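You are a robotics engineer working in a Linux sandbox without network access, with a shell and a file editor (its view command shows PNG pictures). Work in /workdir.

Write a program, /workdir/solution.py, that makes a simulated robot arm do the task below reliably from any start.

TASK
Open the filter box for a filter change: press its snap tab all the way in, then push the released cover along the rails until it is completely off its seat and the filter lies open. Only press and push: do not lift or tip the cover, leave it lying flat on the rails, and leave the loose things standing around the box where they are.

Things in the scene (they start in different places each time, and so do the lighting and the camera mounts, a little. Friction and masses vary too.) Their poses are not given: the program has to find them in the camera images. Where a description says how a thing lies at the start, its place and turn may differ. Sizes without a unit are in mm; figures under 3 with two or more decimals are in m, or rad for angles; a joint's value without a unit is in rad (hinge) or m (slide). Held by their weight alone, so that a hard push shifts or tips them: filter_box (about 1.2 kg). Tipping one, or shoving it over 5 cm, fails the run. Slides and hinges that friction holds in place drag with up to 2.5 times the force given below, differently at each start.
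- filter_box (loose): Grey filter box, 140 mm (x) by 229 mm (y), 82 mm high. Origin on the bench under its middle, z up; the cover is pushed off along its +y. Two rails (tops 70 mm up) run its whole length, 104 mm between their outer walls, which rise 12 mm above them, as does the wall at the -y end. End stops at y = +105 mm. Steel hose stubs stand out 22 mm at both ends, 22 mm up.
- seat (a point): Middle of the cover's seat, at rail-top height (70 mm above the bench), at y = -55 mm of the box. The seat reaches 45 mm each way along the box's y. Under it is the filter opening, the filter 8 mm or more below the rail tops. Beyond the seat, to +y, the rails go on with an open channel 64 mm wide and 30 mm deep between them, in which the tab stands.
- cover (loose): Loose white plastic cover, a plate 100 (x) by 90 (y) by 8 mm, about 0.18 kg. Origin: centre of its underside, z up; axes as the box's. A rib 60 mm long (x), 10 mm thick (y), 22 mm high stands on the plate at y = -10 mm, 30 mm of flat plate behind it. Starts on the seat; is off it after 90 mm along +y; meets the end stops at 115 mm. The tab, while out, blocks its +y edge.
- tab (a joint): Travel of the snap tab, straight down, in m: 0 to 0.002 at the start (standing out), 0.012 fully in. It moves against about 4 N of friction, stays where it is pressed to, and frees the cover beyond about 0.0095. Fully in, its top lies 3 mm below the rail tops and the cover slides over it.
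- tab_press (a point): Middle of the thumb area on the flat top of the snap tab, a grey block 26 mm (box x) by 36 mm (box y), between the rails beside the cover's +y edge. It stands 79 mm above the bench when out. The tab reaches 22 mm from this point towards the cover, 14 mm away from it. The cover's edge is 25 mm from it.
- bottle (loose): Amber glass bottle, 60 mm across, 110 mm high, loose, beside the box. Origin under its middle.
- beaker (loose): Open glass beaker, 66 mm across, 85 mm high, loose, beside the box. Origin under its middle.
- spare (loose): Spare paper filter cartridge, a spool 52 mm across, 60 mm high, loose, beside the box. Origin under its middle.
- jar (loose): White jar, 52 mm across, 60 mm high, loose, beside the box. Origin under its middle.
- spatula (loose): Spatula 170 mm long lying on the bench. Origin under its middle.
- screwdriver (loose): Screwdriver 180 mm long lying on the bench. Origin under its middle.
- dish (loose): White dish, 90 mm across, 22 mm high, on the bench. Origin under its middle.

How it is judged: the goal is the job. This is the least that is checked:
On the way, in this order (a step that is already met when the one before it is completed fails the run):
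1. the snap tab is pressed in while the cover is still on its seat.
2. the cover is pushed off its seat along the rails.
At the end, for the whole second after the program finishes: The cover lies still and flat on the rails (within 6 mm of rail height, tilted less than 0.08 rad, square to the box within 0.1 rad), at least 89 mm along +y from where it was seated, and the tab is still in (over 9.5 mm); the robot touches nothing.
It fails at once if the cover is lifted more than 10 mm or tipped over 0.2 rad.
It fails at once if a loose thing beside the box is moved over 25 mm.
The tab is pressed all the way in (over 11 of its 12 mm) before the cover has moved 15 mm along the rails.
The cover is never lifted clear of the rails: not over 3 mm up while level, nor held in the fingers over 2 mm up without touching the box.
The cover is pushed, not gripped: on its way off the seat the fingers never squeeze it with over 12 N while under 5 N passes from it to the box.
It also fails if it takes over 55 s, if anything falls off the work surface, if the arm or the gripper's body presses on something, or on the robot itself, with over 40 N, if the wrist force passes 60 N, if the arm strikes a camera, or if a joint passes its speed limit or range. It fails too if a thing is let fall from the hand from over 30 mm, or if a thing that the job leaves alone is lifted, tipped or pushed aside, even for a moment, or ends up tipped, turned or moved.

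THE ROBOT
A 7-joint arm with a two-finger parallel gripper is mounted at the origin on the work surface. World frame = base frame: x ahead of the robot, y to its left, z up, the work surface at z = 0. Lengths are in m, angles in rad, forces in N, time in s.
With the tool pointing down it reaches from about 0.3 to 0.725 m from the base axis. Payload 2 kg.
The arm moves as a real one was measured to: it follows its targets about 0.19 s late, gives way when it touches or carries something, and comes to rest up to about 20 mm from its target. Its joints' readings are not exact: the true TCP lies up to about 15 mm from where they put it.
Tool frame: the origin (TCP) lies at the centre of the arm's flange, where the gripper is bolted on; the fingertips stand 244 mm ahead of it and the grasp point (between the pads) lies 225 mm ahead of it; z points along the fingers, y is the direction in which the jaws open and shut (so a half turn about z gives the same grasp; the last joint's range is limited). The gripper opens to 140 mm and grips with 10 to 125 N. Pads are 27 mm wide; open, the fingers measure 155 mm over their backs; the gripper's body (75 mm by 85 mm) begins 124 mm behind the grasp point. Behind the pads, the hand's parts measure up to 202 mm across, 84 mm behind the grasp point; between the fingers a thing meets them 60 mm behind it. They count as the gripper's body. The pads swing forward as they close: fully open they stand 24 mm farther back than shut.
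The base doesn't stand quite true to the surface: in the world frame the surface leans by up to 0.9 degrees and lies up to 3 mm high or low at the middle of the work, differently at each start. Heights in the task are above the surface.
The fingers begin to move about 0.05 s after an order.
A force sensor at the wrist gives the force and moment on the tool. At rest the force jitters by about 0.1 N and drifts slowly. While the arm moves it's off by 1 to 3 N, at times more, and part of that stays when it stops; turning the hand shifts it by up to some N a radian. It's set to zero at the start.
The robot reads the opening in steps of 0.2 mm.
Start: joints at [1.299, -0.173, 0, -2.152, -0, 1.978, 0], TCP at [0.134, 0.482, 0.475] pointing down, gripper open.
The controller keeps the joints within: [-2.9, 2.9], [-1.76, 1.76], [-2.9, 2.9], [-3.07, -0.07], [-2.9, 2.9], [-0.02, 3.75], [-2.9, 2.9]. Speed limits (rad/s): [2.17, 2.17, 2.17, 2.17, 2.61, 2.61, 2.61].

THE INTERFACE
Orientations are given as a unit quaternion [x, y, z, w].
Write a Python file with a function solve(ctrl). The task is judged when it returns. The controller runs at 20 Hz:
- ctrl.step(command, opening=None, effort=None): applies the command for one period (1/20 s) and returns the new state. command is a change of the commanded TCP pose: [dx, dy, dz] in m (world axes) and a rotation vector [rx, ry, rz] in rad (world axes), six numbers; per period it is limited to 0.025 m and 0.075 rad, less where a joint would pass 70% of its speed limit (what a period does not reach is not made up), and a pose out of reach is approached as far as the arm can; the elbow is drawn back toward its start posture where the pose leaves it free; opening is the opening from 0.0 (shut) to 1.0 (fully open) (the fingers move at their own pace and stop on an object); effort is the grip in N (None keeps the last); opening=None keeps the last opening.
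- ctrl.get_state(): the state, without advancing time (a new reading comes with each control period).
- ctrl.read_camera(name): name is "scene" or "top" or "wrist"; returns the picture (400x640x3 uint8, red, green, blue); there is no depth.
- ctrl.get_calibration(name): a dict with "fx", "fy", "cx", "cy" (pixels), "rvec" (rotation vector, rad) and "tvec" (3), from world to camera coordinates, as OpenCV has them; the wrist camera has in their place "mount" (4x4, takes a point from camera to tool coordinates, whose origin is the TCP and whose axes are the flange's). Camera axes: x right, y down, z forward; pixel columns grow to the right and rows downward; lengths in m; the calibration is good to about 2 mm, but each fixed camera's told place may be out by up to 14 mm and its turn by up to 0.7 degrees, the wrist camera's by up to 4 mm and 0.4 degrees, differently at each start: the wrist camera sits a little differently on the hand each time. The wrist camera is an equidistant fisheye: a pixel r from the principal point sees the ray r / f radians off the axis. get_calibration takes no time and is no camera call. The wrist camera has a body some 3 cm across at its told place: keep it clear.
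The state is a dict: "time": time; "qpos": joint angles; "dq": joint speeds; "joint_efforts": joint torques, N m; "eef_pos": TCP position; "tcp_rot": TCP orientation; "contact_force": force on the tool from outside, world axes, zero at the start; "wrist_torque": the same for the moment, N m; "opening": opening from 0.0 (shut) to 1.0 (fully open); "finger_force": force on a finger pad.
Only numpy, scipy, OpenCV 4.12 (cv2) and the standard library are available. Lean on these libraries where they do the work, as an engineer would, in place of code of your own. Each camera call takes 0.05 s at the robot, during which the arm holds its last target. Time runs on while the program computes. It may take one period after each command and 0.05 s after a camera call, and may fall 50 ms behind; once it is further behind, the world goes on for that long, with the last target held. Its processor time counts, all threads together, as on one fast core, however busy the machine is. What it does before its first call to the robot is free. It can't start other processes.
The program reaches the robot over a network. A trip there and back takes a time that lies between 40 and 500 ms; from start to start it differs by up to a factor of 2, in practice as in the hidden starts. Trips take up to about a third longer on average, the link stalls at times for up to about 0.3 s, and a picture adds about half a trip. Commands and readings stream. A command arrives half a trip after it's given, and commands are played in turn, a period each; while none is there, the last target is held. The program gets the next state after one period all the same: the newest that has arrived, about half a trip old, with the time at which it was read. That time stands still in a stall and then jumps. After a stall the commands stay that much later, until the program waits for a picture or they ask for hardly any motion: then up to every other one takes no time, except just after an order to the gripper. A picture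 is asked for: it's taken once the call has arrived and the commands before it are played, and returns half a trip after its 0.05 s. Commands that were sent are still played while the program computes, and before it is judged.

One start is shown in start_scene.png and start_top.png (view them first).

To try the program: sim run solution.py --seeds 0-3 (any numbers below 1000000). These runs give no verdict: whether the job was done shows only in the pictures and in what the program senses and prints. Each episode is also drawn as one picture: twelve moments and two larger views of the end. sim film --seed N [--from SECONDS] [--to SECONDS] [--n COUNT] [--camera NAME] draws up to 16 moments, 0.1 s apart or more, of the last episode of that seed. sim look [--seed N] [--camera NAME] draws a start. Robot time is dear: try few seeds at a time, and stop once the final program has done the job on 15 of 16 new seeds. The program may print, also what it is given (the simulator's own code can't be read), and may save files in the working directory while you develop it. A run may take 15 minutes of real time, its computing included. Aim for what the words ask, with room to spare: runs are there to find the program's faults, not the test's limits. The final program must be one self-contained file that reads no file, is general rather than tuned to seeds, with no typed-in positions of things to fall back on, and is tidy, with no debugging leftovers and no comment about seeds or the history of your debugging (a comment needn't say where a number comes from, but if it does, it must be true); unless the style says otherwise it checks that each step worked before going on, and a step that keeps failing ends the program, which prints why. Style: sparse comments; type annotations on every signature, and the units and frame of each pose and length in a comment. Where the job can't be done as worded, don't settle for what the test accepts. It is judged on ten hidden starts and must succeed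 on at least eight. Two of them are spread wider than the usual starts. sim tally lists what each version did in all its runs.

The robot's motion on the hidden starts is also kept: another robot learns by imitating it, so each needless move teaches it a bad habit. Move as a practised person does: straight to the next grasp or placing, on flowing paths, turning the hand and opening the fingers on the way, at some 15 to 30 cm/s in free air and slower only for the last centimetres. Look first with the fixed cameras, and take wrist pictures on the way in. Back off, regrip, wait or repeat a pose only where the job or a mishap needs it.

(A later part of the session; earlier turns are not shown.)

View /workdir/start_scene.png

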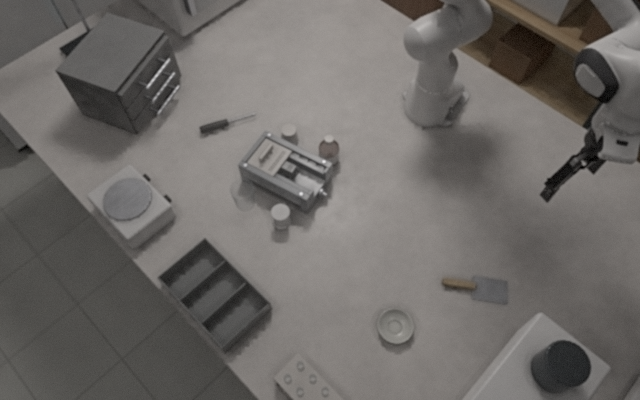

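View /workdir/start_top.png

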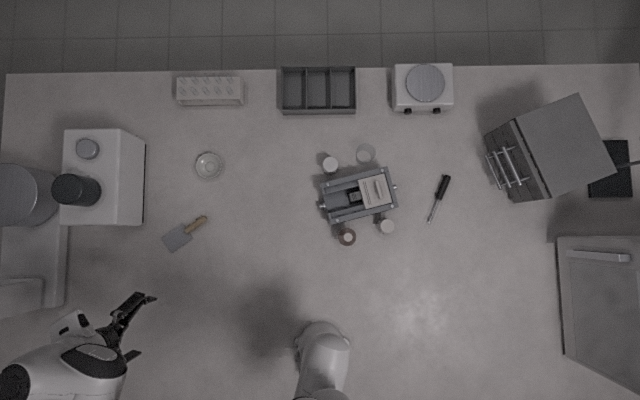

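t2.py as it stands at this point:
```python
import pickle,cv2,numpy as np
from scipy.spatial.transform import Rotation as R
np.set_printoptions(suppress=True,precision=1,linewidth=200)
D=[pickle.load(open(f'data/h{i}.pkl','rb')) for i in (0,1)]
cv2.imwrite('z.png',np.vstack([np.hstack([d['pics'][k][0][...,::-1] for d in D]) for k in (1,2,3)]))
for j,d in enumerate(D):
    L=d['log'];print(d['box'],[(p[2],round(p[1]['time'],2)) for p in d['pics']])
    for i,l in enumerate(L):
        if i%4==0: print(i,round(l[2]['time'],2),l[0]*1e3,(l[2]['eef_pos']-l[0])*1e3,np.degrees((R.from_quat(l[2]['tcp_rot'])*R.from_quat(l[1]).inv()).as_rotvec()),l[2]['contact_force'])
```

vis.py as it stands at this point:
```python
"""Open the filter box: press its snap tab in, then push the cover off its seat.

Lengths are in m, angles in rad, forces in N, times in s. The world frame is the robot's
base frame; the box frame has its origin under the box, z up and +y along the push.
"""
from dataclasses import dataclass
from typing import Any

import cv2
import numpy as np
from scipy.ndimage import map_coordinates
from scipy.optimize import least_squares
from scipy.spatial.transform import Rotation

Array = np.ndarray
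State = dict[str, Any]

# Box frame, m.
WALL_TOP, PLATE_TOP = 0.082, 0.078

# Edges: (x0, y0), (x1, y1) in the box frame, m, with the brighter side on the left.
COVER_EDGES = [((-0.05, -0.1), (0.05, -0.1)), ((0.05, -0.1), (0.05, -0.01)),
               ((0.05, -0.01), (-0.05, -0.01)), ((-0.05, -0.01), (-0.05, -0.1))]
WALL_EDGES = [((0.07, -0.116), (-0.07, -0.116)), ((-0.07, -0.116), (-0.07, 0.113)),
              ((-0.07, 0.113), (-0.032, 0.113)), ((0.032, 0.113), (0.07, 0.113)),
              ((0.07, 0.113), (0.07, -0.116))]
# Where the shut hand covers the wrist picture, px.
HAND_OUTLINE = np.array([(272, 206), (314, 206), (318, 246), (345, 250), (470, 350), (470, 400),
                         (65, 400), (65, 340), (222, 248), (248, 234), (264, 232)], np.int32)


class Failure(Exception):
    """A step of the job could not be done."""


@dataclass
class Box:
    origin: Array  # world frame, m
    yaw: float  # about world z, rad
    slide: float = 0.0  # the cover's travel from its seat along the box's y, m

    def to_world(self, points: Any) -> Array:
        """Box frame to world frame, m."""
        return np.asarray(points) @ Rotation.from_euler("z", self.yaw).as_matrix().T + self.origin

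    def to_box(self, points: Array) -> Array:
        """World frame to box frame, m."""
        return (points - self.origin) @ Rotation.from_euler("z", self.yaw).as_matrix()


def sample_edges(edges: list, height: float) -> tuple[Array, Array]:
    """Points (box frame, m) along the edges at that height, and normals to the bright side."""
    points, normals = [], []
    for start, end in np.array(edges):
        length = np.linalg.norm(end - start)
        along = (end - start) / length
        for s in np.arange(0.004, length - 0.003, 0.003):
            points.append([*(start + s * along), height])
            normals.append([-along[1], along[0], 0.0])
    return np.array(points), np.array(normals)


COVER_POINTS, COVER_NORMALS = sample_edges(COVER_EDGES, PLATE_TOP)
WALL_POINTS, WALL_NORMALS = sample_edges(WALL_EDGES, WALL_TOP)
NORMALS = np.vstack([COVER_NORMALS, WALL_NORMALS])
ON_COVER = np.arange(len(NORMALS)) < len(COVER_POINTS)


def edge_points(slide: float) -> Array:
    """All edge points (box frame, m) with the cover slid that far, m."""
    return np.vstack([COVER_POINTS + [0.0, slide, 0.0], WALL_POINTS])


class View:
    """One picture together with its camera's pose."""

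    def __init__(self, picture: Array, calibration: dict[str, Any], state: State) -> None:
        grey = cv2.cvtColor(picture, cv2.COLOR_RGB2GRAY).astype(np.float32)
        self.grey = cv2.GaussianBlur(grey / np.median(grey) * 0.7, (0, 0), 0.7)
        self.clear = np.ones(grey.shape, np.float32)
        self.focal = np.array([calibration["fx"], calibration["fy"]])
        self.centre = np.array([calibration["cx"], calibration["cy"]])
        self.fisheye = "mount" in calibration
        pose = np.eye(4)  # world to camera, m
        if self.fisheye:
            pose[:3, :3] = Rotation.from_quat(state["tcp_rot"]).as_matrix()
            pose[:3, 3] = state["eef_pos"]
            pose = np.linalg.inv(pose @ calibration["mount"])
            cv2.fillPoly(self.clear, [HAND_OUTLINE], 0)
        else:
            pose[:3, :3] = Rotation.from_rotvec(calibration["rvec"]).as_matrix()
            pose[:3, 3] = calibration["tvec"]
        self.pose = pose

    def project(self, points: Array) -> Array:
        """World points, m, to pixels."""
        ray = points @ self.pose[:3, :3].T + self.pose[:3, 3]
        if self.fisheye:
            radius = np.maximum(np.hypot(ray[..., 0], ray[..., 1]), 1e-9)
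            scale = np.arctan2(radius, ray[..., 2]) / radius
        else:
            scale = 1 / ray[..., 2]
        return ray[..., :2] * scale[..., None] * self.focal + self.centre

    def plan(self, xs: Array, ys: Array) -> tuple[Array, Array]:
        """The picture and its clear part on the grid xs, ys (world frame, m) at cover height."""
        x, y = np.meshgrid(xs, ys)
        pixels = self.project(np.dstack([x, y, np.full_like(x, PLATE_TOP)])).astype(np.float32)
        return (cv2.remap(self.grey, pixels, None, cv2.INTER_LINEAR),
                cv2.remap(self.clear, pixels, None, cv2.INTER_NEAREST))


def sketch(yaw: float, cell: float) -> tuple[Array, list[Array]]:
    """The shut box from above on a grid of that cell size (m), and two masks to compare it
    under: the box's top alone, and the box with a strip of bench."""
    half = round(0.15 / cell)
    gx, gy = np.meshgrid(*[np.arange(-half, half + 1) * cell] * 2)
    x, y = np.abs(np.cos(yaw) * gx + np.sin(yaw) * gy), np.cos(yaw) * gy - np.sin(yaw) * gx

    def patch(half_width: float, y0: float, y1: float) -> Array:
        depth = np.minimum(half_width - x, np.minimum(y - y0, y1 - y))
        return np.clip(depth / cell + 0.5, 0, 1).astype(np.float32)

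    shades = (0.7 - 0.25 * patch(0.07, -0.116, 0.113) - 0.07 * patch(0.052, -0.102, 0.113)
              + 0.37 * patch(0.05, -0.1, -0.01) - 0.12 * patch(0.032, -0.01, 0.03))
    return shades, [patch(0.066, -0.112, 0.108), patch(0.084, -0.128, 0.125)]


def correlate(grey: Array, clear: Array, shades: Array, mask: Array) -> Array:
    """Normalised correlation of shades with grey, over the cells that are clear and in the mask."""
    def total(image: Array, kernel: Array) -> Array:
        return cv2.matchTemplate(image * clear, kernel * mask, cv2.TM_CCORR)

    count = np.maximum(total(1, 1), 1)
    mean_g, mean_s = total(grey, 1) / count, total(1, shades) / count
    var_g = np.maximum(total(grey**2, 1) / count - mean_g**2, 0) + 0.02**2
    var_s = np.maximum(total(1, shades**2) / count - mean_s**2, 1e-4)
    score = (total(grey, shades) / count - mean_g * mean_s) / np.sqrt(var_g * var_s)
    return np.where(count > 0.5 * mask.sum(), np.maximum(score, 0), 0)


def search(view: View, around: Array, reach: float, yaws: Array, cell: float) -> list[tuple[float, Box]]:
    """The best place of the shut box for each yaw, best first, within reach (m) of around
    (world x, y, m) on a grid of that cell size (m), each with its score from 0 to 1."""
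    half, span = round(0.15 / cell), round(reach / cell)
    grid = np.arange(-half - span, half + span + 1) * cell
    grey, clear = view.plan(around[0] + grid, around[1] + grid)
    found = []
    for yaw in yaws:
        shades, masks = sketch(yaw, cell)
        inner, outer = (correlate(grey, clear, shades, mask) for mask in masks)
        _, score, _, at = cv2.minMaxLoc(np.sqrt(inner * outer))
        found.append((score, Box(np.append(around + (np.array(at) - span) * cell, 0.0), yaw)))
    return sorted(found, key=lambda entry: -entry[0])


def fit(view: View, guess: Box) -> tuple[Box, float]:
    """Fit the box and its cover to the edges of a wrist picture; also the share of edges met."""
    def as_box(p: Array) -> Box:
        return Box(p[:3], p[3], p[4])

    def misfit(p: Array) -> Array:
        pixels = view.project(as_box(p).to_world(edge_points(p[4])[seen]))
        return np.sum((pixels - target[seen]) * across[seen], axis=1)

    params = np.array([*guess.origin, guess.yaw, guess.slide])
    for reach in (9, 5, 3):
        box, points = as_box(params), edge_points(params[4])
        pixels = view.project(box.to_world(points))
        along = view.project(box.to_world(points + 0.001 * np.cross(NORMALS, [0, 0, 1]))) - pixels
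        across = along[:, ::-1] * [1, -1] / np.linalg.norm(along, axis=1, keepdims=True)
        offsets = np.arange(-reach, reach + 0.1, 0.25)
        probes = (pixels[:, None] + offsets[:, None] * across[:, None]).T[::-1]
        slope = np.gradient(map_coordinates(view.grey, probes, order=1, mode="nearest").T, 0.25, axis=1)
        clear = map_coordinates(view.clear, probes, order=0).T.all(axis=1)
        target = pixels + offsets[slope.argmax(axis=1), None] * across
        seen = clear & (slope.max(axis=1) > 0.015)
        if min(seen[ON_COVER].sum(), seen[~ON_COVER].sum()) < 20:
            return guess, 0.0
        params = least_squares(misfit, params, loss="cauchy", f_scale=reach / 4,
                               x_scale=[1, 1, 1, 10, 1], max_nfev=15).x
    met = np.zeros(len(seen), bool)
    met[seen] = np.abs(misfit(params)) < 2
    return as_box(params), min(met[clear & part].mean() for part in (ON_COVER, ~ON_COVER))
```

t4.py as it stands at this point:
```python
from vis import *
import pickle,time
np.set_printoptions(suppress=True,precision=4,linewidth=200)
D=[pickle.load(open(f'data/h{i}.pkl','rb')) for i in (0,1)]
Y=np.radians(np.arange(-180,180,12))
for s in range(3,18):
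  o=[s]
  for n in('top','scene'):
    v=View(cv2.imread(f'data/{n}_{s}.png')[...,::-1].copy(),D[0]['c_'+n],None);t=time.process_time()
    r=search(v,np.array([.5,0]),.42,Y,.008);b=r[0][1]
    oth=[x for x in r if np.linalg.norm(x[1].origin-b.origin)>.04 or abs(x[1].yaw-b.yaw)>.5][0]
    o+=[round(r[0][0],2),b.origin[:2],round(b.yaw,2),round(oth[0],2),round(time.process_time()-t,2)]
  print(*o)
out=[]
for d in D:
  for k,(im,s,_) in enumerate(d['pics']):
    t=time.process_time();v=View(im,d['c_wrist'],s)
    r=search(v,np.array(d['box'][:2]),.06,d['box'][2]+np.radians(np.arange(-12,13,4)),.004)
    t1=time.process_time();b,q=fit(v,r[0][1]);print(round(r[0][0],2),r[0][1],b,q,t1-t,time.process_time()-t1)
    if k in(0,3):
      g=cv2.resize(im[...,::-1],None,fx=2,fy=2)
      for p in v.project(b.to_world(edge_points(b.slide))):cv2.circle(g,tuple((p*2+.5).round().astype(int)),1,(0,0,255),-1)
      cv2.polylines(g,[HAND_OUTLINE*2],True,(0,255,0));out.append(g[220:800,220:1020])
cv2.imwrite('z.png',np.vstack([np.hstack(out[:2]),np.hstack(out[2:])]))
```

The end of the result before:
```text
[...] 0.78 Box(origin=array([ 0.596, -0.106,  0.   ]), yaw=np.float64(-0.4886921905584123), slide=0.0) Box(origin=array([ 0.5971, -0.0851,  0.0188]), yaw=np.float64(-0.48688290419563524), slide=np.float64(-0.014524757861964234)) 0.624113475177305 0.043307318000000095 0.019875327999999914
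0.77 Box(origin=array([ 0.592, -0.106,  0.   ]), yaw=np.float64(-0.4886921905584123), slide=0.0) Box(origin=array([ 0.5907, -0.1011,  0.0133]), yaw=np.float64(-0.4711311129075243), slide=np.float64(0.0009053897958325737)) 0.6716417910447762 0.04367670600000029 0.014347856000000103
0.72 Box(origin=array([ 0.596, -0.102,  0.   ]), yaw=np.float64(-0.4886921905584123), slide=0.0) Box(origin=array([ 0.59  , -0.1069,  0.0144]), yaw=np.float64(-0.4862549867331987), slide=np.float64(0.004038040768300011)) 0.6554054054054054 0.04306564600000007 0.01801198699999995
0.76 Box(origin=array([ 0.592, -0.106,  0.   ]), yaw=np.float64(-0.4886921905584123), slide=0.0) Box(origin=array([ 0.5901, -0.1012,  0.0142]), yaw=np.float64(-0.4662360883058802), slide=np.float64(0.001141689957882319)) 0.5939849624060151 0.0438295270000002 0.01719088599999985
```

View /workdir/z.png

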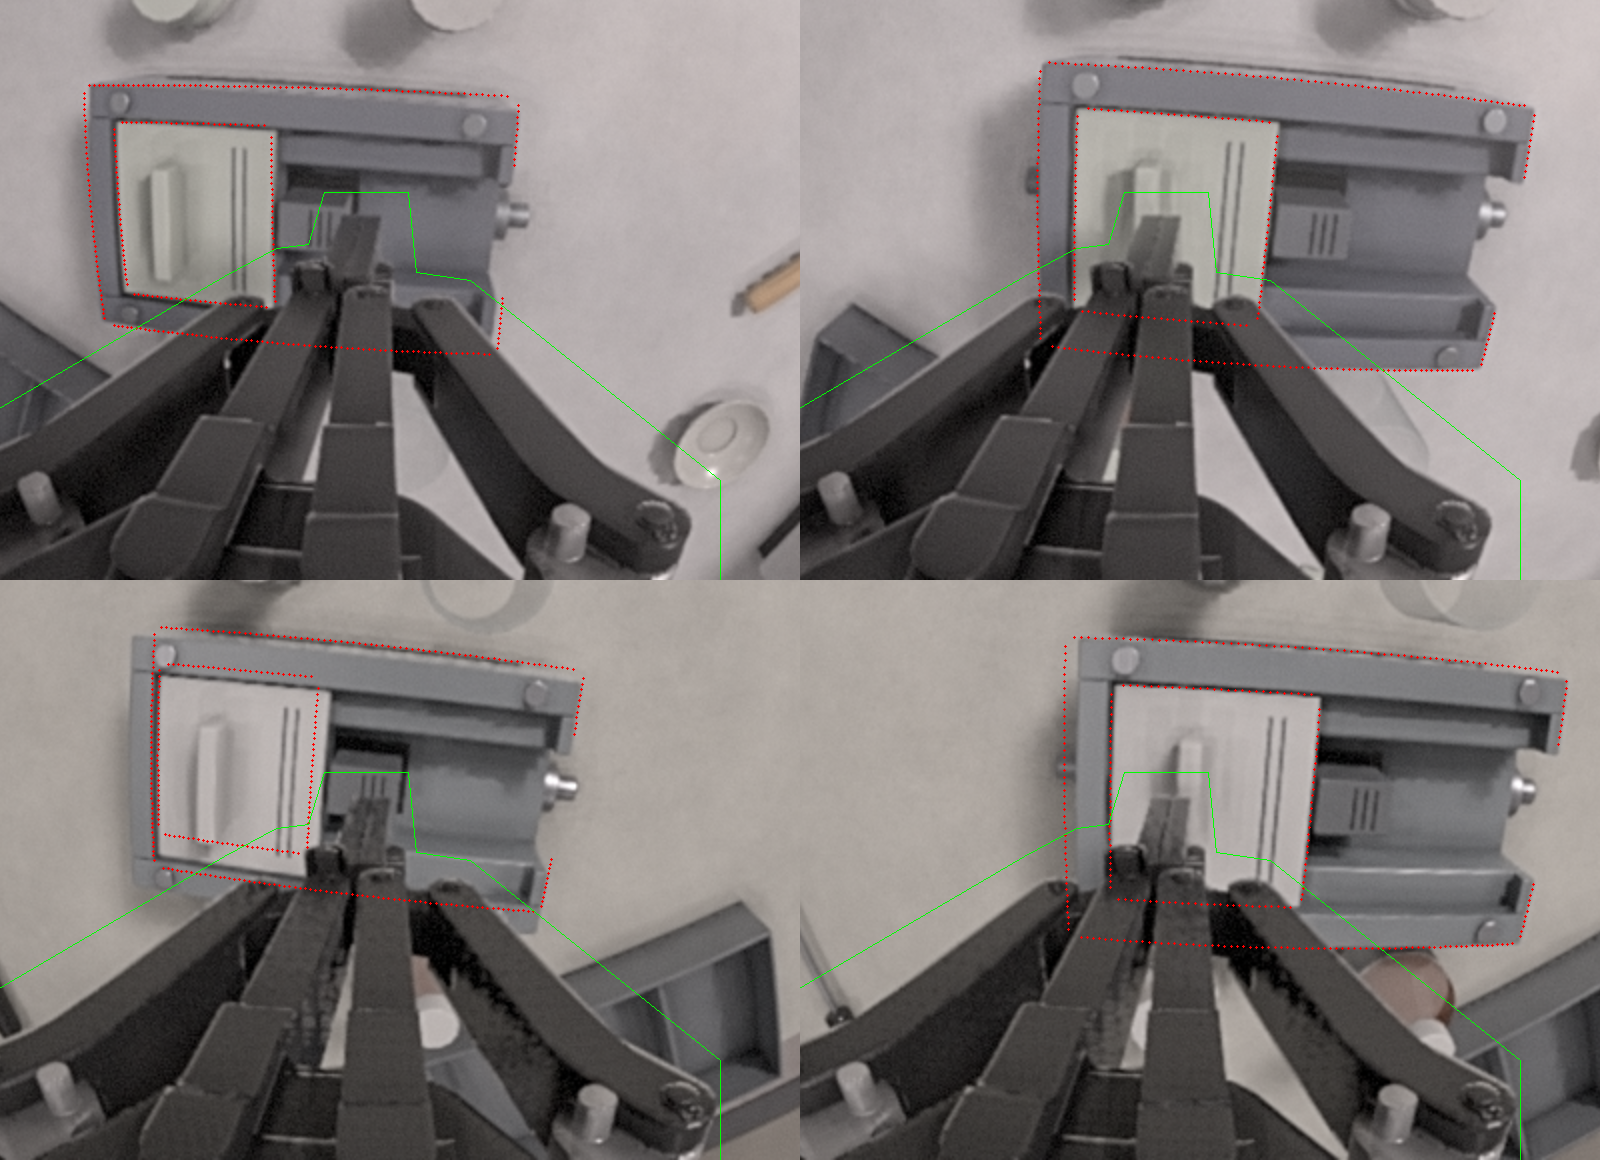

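```bash
cd /workdir; cat > t5.py <<'E'
from vis import *
import pickle
np.set_printoptions(suppress=True,precision=2,linewidth=200)
D=[pickle.load(open(f'data/h{i}.pkl','rb')) for i in (0,1)]
E_=[(e,PLATE_TOP) for e in COVER_EDGES]+[(e,WALL_TOP) for e in WALL_EDGES]
ids=np.concatenate([[i]*len(sample_edges([e],h)[0]) for i,(e,h) in enumerate(E_)])
P=edge_points(0)
W=lambda p,P:(P-[0,0,.08])@Rotation.from_euler('ZXY',p[3:6]).as_matrix().T+p[:3]+[0,0,.08]
out=[]
for d,p0 in zip(D,[[.584,.0695,.005,.44,0,0],[.592,-.103,.006,-.487,0,0]]):
  for k,(im,s,_) in enumerate(d['pics']):
    view=View(im,d['c_wrist'],s);p=np.array(p0)
    for reach in (6,4,3,3):
        pix=view.project(W(p,P));n=view.project(W(p,P+.001*NORMALS))-pix;n/=np.linalg.norm(n,axis=1,keepdims=True)
        off=np.arange(-reach,reach+.1,.25);pr=(pix[:,None]+off[:,None]*n[:,None]).T[::-1]
        sl=np.gradient(map_coordinates(view.grey,pr,order=1).T,.25,axis=1);cl=map_coordinates(view.clear,pr,order=0).T.all(axis=1)
        tg=pix+off[sl.argmax(1),None]*n;seen=cl&(sl.max(1)>.015)
        f=lambda p:np.sum((view.project(W(p,P))-tg)*n,1)
        p=least_squares(lambda p:f(p)[seen],p,loss='cauchy',f_scale=1).x
    print(p[:3]*1e3,np.degrees(p[3:]),np.array([np.median(-f(p)[seen&(ids==i)]) if (seen&(ids==i)).any() else np.nan for i in range(9)]))
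    if k in(1,3):
      g=cv2.resize(im[...,::-1],None,fx=2,fy=2)
      for q in view.project(W(p,P)):cv2.circle(g,tuple((q*2+.5).round().astype(int)),1,(0,0,255),-1)
      out.append(g[220:700,220:1020])
cv2.imwrite('z.png',np.vstack([np.hstack(out[:2]),np.hstack(out[2:])]))
E
python3 t5.py
```

View /workdir/z.png

```text
[582.41  69.38   9.14] [26.4  -1.04 -3.68] [-0.04  0.28 -0.33  2.61 -0.13  0.91  0.07 -2.63 -1.94]
[585.79  70.8    5.51] [24.48 -2.16 -0.36] [-0.26 -0.12 -0.24  0.26 -0.24 -0.01 -0.01   nan -0.13]
[585.37  71.38   6.28] [24.67 -1.94 -0.45] [-0.25 -0.37  0.02  0.01 -0.01 -0.01  0.03   nan -0.02]
[585.47  70.71   6.88] [24.6  -1.8  -0.23] [ 0.25   nan  0.01 -0.14  0.23 -0.12 -0.02 -0.02  0.02]
[585.49  70.81   6.21] [24.59 -1.99 -0.35] [-0.23 -0.1  -0.   -0.02 -0.02  0.01  0.03   nan -0.28]
[ 592.01 -100.28   12.58] [-27.74  -1.08  -3.74] [-0.25  0.16 -0.06  2.93  0.01  0.47  0.57 -2.94 -1.42]
[ 593.79 -102.31   10.75] [-28.93  -0.92  -0.63] [-0.27  0.23  0.01  0.   -0.23  0.    0.02  0.02 -0.23]
[ 593.73 -102.66   10.52] [-28.81  -1.08  -1.06] [-0.02  0.17  0.05  0.14  0.01  0.03  0.01  0.09   nan]
[ 591.95 -103.18   11.86] [-29.12  -1.92  -2.05] [ 0.68   nan  0.19  2.12  0.33  0.43 -0.04 -0.33  0.17]
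[ 593.63 -102.94   10.53] [-28.87  -1.45  -0.48] [-0.21 -0.08  0.02  0.03 -0.15  0.01  0.06  0.45   nan]
```

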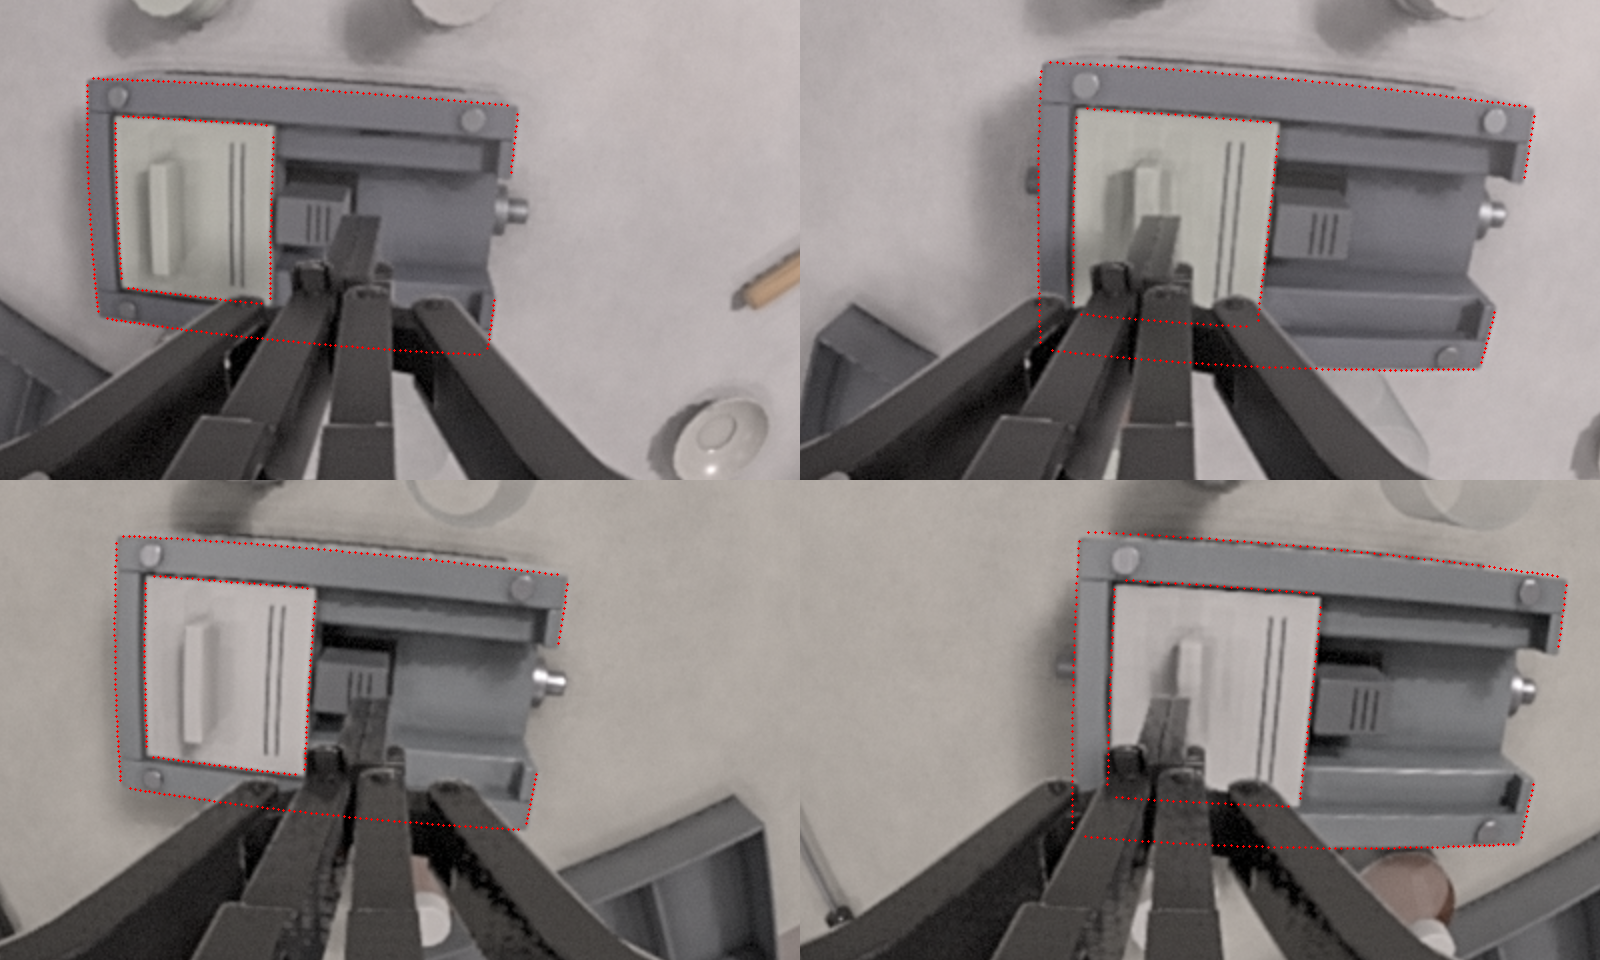

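```bash
cd /workdir; time (for s in $(seq 18 65); do sim look --seed $s --camera top >/dev/null; mv pics/look_$s.png data/top_$s.png; done); python3 - <<'E'
s=open('vis.py').read()
a=s.index('@dataclass');b=s.index('def sample_edges')
s=s[:a]+'''@dataclass
class Box:
    origin: Array  # world frame, m
    angles: Array  # yaw, then tilt about the box's own x and y, rad
    slide: float = 0.0  # the cover's travel from its seat along the box's y, m

    @property
    def axes(self) -> Array:
        return Rotation.from_euler("ZXY", self.angles).as_matrix()

    def to_world(self, points: Any) -> Array:
        """Box frame to world frame, m."""
        return np.asarray(points) @ self.axes.T + self.origin

    def to_box(self, points: Array) -> Array:
        """World frame to box frame, m."""
        return (points - self.origin) @ self.axes


'''+s[b:]
a=s.index('def sketch');
s=s[:a]+'''def match(grey: Array, clear: Array, yaw: float, cell: float) -> Array:
    """How well each place of a plan view with that cell size (m) shows the shut box at that yaw."""
    half = round(SKETCH_REACH / cell)
    gx, gy = np.meshgrid(*[np.arange(-half, half + 1) * cell] * 2)
    x, y = np.cos(yaw) * gx + np.sin(yaw) * gy, np.cos(yaw) * gy - np.sin(yaw) * gx

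    def patch(x0: float, x1: float, y0: float, y1: float) -> Array:
        depth = np.min([x - x0, x1 - x, y - y0, y1 - y], axis=0)
        return np.clip(depth / cell + 0.5, 0, 1).astype(np.float32)

    def total(image: Array, kernel: Array) -> Array:
        return cv2.matchTemplate(image * clear, kernel, cv2.TM_CCORR)

    def mean_over(region: Array) -> Array:
        return total(grey, region) / np.maximum(total(1, region), 1)

    cover = patch(-0.05, 0.05, -0.1, -0.01)
    sketch = 0.35 * cover - 0.3 * patch(-0.07, 0.07, -0.116, 0.113) - 0.1 * patch(-0.032, 0.032, -0.01, 0.03)
    mask = patch(-0.084, 0.084, -0.128, 0.125)
    count = np.maximum(total(1, mask), 1)
    mean_g, mean_s = total(grey, mask) / count, total(1, sketch * mask) / count
    var_g = np.maximum(total(grey**2, mask) / count - mean_g**2, 1e-3)
    var_s = np.maximum(total(1, sketch**2 * mask) / count - mean_s**2, 1e-3)
    likeness = (total(grey, sketch * mask) / count - mean_g * mean_s) / np.sqrt(var_g * var_s)

    frame = [patch(-0.066, -0.054, -0.1, 0.0), patch(0.054, 0.066, -0.1, 0.0),
             patch(-0.05, 0.05, -0.113, -0.103), patch(-0.05, 0.05, -0.005, 0.02)]
    contrast = 1 - np.max([mean_over(band) for band in frame], axis=0) / np.maximum(mean_over(cover), 0.3)
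    return np.maximum(likeness, 0) * np.clip(contrast / 0.15, 0, 1) * (count > 0.5 * mask.sum())


def search(view: View, around: Array, reach: float, yaws: Array, cell: float) -> list:
    """The best place of the shut box within reach (m) of around (world x, y, m), on a grid of
    that cell size (m), and its score from 0 to 1."""
    half, span = round(SKETCH_REACH / cell), round(reach / cell)
    grid = np.arange(-half - span, half + span + 1) * cell
    grey, clear = view.plan(around[0] + grid, around[1] + grid)
    found = []
    for yaw in yaws:
        _, score, _, at = cv2.minMaxLoc(match(grey, clear, yaw, cell))
        found.append((score, Box(np.append(around + (np.array(at) - span) * cell, 0.0), np.array([yaw,0,0]))))
    return sorted(found, key=lambda entry: -entry[0])


def edge_slopes(view: View, box: Box, offsets: Array) -> tuple[Array, Array, Array, Array]:
    """For each edge point: its pixel, the unit normal there, the rise in brightness at the
    offsets (px) along that normal, and whether all of these are in the clear."""
    points = edge_points(box.slide)
    pixels = view.project(box.to_world(points))
    along = view.project(box.to_world(points + 0.001 * np.cross(NORMALS, [0, 0, 1]))) - pixels
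    across = along[:, ::-1] * [1, -1] / np.linalg.norm(along, axis=1, keepdims=True)
    probes = (pixels[:, None] + offsets[:, None] * across[:, None]).T[::-1]
    profile = map_coordinates(view.grey, probes, order=1, mode="nearest").T
    clear = map_coordinates(view.clear, probes, order=0).T.all(axis=1)
    return pixels, across, np.gradient(profile, offsets, axis=1), clear


def fit(view: View, box: Box, used: Array, reaches: tuple[int, ...], slack: Array) -> tuple[Box, float]:
    """Fit the box to the used edge points, looking reaches (px) far in turn; also the share met.
    slack is how far the origin (m), the angles (rad) and the slide (m) may be off."""
    def moved(step: Array) -> Box:
        change = step * slack
        return Box(box.origin + change[:3], box.angles + change[3:6], box.slide + change[6])

    def misfit(step: Array) -> Array:
        trial = moved(step)
        off = view.project(trial.to_world(edge_points(trial.slide))) - target
        return np.append(np.sum(off * across, axis=1)[seen], step)

    step = np.zeros(7)
    for reach in reaches:
        offsets = np.arange(-reach, reach + 0.1, 0.25)
        pixels, across, slope, clear = edge_slopes(view, moved(step), offsets)
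        target = pixels + offsets[slope.argmax(axis=1), None] * across
        seen = used & clear & (slope.max(axis=1) > 0.015)
        step = least_squares(misfit, step, loss="soft_l1", f_scale=0.5, max_nfev=12).x
    met = np.sum(np.abs(misfit(step)[:-7]) < 1.5)
    return moved(step), met / max(np.sum(used & clear), 40)
'''
s=s.replace("WALL_TOP, PLATE_TOP = 0.082, 0.078","WALL_TOP, PLATE_TOP = 0.082, 0.078\nSKETCH_REACH = 0.155")
open('vis.py','w').write(s)
E
cat > t4.py <<'E'
from vis import *
import pickle,time
np.set_printoptions(suppress=True,precision=4,linewidth=200)
D=[pickle.load(open(f'data/h{i}.pkl','rb')) for i in (0,1)]
Y=np.radians(np.arange(-180,180,10))
T=[]
for s in range(3,66):
  o=[s]
  for n in('top',):
    im=cv2.imread(f'data/{n}_{s}.png')
    v=View(im[...,::-1].copy(),D[0]['c_'+n],None);t=time.process_time()
    r=search(v,np.array([.5,0]),.42,Y,.008);b=r[0][1]
    oth=[x for x in r if np.linalg.norm(x[1].origin-b.origin)>.04 or abs(x[1].angles[0]-b.angles[0])>.5][0]
    o+=[round(r[0][0],2),b.origin[:2],round(b.angles[0],2),round(oth[0],2),oth[1].origin,round(time.process_time()-t,2)]
    s2,b=search(v,b.origin[:2],.016,b.angles[0]+np.radians(np.arange(-10,11,2)),.003)[0];o+=[round(s2,2)]
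    c=v.project(b.to_world([0,0,.08])).astype(int)
    g=cv2.resize(im[c[1]-55:c[1]+55,c[0]-55:c[0]+55],None,fx=2,fy=2)
    for p in v.project(b.to_world(edge_points(0)[::4])):g[tuple(((p-c+55)*2+.5).round().astype(int)[::-1])]=(0,0,255)
    T.append(g)
  print(*o)
cv2.imwrite('z.png',np.vstack([np.hstack(T[i*9:i*9+9]) for i in range(7)]))
for d in D:
  for k,(im,s,_) in enumerate(d['pics']):
    t=time.process_time();v=View(im,d['c_wrist'],s)
    r=search(v,np.array(d['box'][:2]),.06,d['box'][2]+np.radians(np.arange(-12,13,4)),.005)
    t1=time.process_time()
    b,q=fit(v,r[0][1],ON_COVER,(10,5),np.array([.02,.02,.02,.1,.002,.002,0]))
    b,q2=fit(v,b,np.ones_like(ON_COVER),(5,4,3,2),np.array([.02,.02,.02,.1,.03,.03,.001]))
    print(round(r[0][0],2),b.to_world([0,.015,.079])*1e3,np.degrees(b.angles),round(b.slide*1e3,1),round(q,2),round(q2,2),round(t1-t,3),round(time.process_time()-t1,3))
E
python3 t4.py
```

View /workdir/z.png

```text
3 0.72 [ 0.564 -0.064] -0.35 0.46 [ 0.524 -0.16   0.   ] 0.1 0.75
4 0.62 [ 0.596 -0.088] 0.0 0.5 [ 0.58  -0.096  0.   ] 0.1 0.62
5 0.69 [ 0.564 -0.016] -0.35 0.52 [ 0.58  -0.032  0.   ] 0.09 0.69
6 0.74 [0.516 0.072] -0.17 0.49 [0.492 0.072 0.   ] 0.09 0.75
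7 0.74 [0.436 0.08 ] -0.17 0.5 [0.468 0.064 0.   ] 0.09 0.75
8 0.61 [0.46  0.136] -0.35 0.5 [0.396 0.08  0.   ] 0.09 0.64
9 0.73 [0.54  0.232] 0.17 0.53 [0.524 0.224 0.   ] 0.09 0.74
10 0.78 [0.492 0.032] 0.35 0.49 [ 0.524 -0.072  0.   ] 0.09 0.78
11 0.7 [ 0.516 -0.056] -0.35 0.53 [ 0.492 -0.048  0.   ] 0.09 0.7
12 0.7 [0.468 0.008] -0.52 0.46 [ 0.484 -0.016  0.   ] 0.1 0.7
13 0.63 [0.444 0.232] -0.35 0.48 [0.38 0.2  0.  ] 0.09 0.63
14 0.63 [0.604 0.184] -0.17 0.5 [0.38  0.408 0.   ] 0.09 0.65
15 0.63 [0.516 0.072] 0.35 0.48 [0.492 0.056 0.   ] 0.09 0.63
16 0.67 [ 0.532 -0.016] -0.52 0.55 [ 0.508 -0.008  0.   ] 0.1 0.69
17 0.8 [0.42  0.104] -0.17 0.5 [0.396 0.096 0.   ] 0.09 0.81
18 0.63 [0.492 0.016] -0.17 0.48 [0.516 0.    0.   ] 0.09 0.65
19 0.63 [0.492 0.16 ] 2.44 0.5 [0.476 0.184 0.   ] 0.09 0.61
20 0.58 [0.452 0.144] 1.92 0.42 [0.276 0.336 0.   ] 0.09 0.62
21 0.62 [ 0.444 -0.016] 2.09 0.49 [0.436 0.008 0.   ] 0.1 0.62
22 0.62 [ 0.5   -0.048] 2.27 0.47 [ 0.484 -0.016  0.   ] 0.1 0.61
23 0.62 [ 0.42  -0.128] 2.09 0.43 [ 0.412 -0.096  0.   ] 0.09 0.62
24 0.4 [ 0.292 -0.104] 2.79 0.39 [ 0.268 -0.032  0.   ] 0.09 0.5
25 0.53 [0.492 0.016] 2.62 0.45 [0.468 0.04  0.   ] 0.09 0.52
26 0.63 [0.58 0.08] 2.09 0.48 [0.572 0.112 0.   ] 0.09 0.65
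27 0.39 [0.5   0.032] 1.75 0.27 [0.228 0.408 0.   ] 0.1 0.55
28 0.5 [ 0.356 -0.192] 2.09 0.25 [ 0.348 -0.16   0.   ] 0.09 0.58
29 0.55 [ 0.284 -0.008] 2.27 0.44 [0.268 0.016 0.   ] 0.09 0.58
30 0.55 [ 0.484 -0.016] 2.79 0.39 [0.46 0.   0.  ] 0.09 0.58
31 0.6 [0.492 0.064] 1.92 0.35 [0.492 0.096 0.   ] 0.09 0.65
32 0.56 [ 0.468 -0.12 ] 2.27 0.36 [ 0.332 -0.072  0.   ] 0.09 0.58
33 0.57 [0.492 0.032] 2.27 0.47 [ 0.86  -0.272  0.   ] 0.09 0.6
34 0.71 [0.484 0.048] -0.52 0.43 [0.5   0.032 0.   ] 0.1 0.71
35 0.73 [0.524 0.176] -0.35 0.52 [0.548 0.16  0.   ] 0.09 0.72
36 0.71 [ 0.604 -0.064] 0.0 0.57 [ 0.796 -0.032  0.   ] 0.1 0.71
37 0.58 [0.436 0.112] -0.35 0.48 [0.404 0.112 0.   ] 0.09 0.6
38 0.62 [ 0.596 -0.016] 0.0 0.53 [ 0.756 -0.016  0.   ] 0.1 0.62
39 0.72 [0.484 0.056] -0.35 0.53 [0.46  0.056 0.   ] 0.09 0.73
40 0.7 [ 0.476 -0.112] 0.0 0.43 [0.892 0.104 0.   ] 0.1 0.7
41 0.57 [ 0.54  -0.136] 0.0 0.46 [ 0.908 -0.104  0.   ] 0.1 0.57
42 0.83 [0.444 0.016] 0.17 0.42 [0.468 0.016 0.   ] 0.1 0.82
43 0.68 [ 0.492 -0.128] -0.17 0.55 [ 0.436 -0.16   0.   ] 0.09 0.69
44 0.67 [0.46  0.168] -0.52 0.53 [0.42  0.168 0.   ] 0.1 0.67
45 0.71 [0.436 0.12 ] -0.17 0.43 [0.404 0.016 0.   ] 0.1 0.72
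46 0.75 [ 0.548 -0.04 ] 0.17 0.52 [ 0.876 -0.096  0.   ] 0.1 0.74
47 0.61 [0.452 0.032] 0.0 0.42 [0.492 0.008 0.   ] 0.1 0.59
48 0.63 [0.444 0.152] -0.17 0.42 [0.916 0.152 0.   ] 0.1 0.65
49 0.64 [0.484 0.152] -0.17 0.51 [0.5   0.144 0.   ] 0.09 0.63
50 0.68 [0.46  0.144] 0.17 0.5 [ 0.876 -0.112  0.   ] 0.09 0.67
51 0.69 [0.444 0.032] 0.52 0.54 [0.476 0.032 0.   ] 0.09 0.7
52 0.7 [0.54 0.12] -0.17 0.54 [0.516 0.112 0.   ] 0.09 0.71
53 0.69 [0.516 0.128] 0.17 0.53 [0.54  0.016 0.   ] 0.1 0.68
54 0.61 [ 0.484 -0.008] 0.17 0.51 [ 0.908 -0.136  0.   ] 0.1 0.62
55 0.59 [ 0.548 -0.048] -0.17 0.49 [ 0.892 -0.104  0.   ] 0.1 0.58
56 0.71 [0.516 0.024] -0.52 0.54 [0.54 0.   0.  ] 0.1 0.72
57 0.63 [0.54  0.208] 0.35 0.46 [0.524 0.184 0.   ] 0.09 0.63
58 0.57 [0.548 0.104] 0.17 0.48 [ 0.908 -0.12   0.   ] 0.1 0.58
59 0.72 [ 0.452 -0.08 ] 0.35 0.46 [ 0.444 -0.096  0.   ] 0.1 0.74
60 0.59 [0.58  0.056] 0.35 0.5 [0.564 0.048 0.   ] 0.09 0.59
61 0.76 [0.532 0.112] 0.17 0.52 [0.516 0.104 0.   ] 0.09 0.78
62 0.76 [ 0.588 -0.184] 0.17 0.52 [ 0.612 -0.192  0.   ] 0.09 0.76
63 0.61 [0.46  0.128] -0.35 0.45 [0.428 0.128 0.   ] 0.09 0.62
64 0.66 [ 0.5   -0.064] 0.17 0.45 [ 0.492 -0.08   0.   ] 0.09 0.68
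65 0.6 [0.532 0.144] 0.17 0.51 [0.508 0.128 0.   ] 0.09 0.6
0.76 [581.0356  84.1284  83.6849] [24.5491 -2.1331 -0.3931] -0.1 1.0 0.97 0.046 0.027
0.76 [579.5415  84.4572  83.9067] [24.4988 -2.2261 -0.258 ] -0.2 1.0 0.97 0.044 0.024
0.77 [579.1543  85.109   84.2976] [24.625  -2.1246 -0.327 ] -0.3 1.0 0.99 0.044 0.023
0.74 [579.3432  83.9763  85.4419] [24.6626 -1.4589 -0.2223] 0.4 1.0 0.96 0.044 0.025
0.77 [579.2323  84.6004  84.3384] [24.5883 -2.1666 -0.2602] -0.3 1.0 1.0 0.045 0.025
0.71 [602.8709 -90.108   89.2288] [-29.2084  -1.0967  -0.7957] -0.1 1.0 0.91 0.045 0.024
0.72 [597.9087 -86.7355  90.8491] [-27.4145  -0.8674  -2.8397] -0.2 1.0 0.7 0.045 0.028
0.7 [601.0178 -89.4769  89.2191] [-28.8069  -1.1084  -1.0556] -0.2 1.0 0.94 0.044 0.023
0.66 [599.8108 -90.4977  90.1215] [-28.7385  -1.6182  -1.7893] 0.2 1.0 0.68 0.045 0.025
0.69 [601.045  -89.5484  89.0123] [-28.8989  -1.7429  -0.6198] -0.4 1.0 0.94 0.045 0.025

real	1m12.345s
user	0m0.950s
sys	0m0.228s
```

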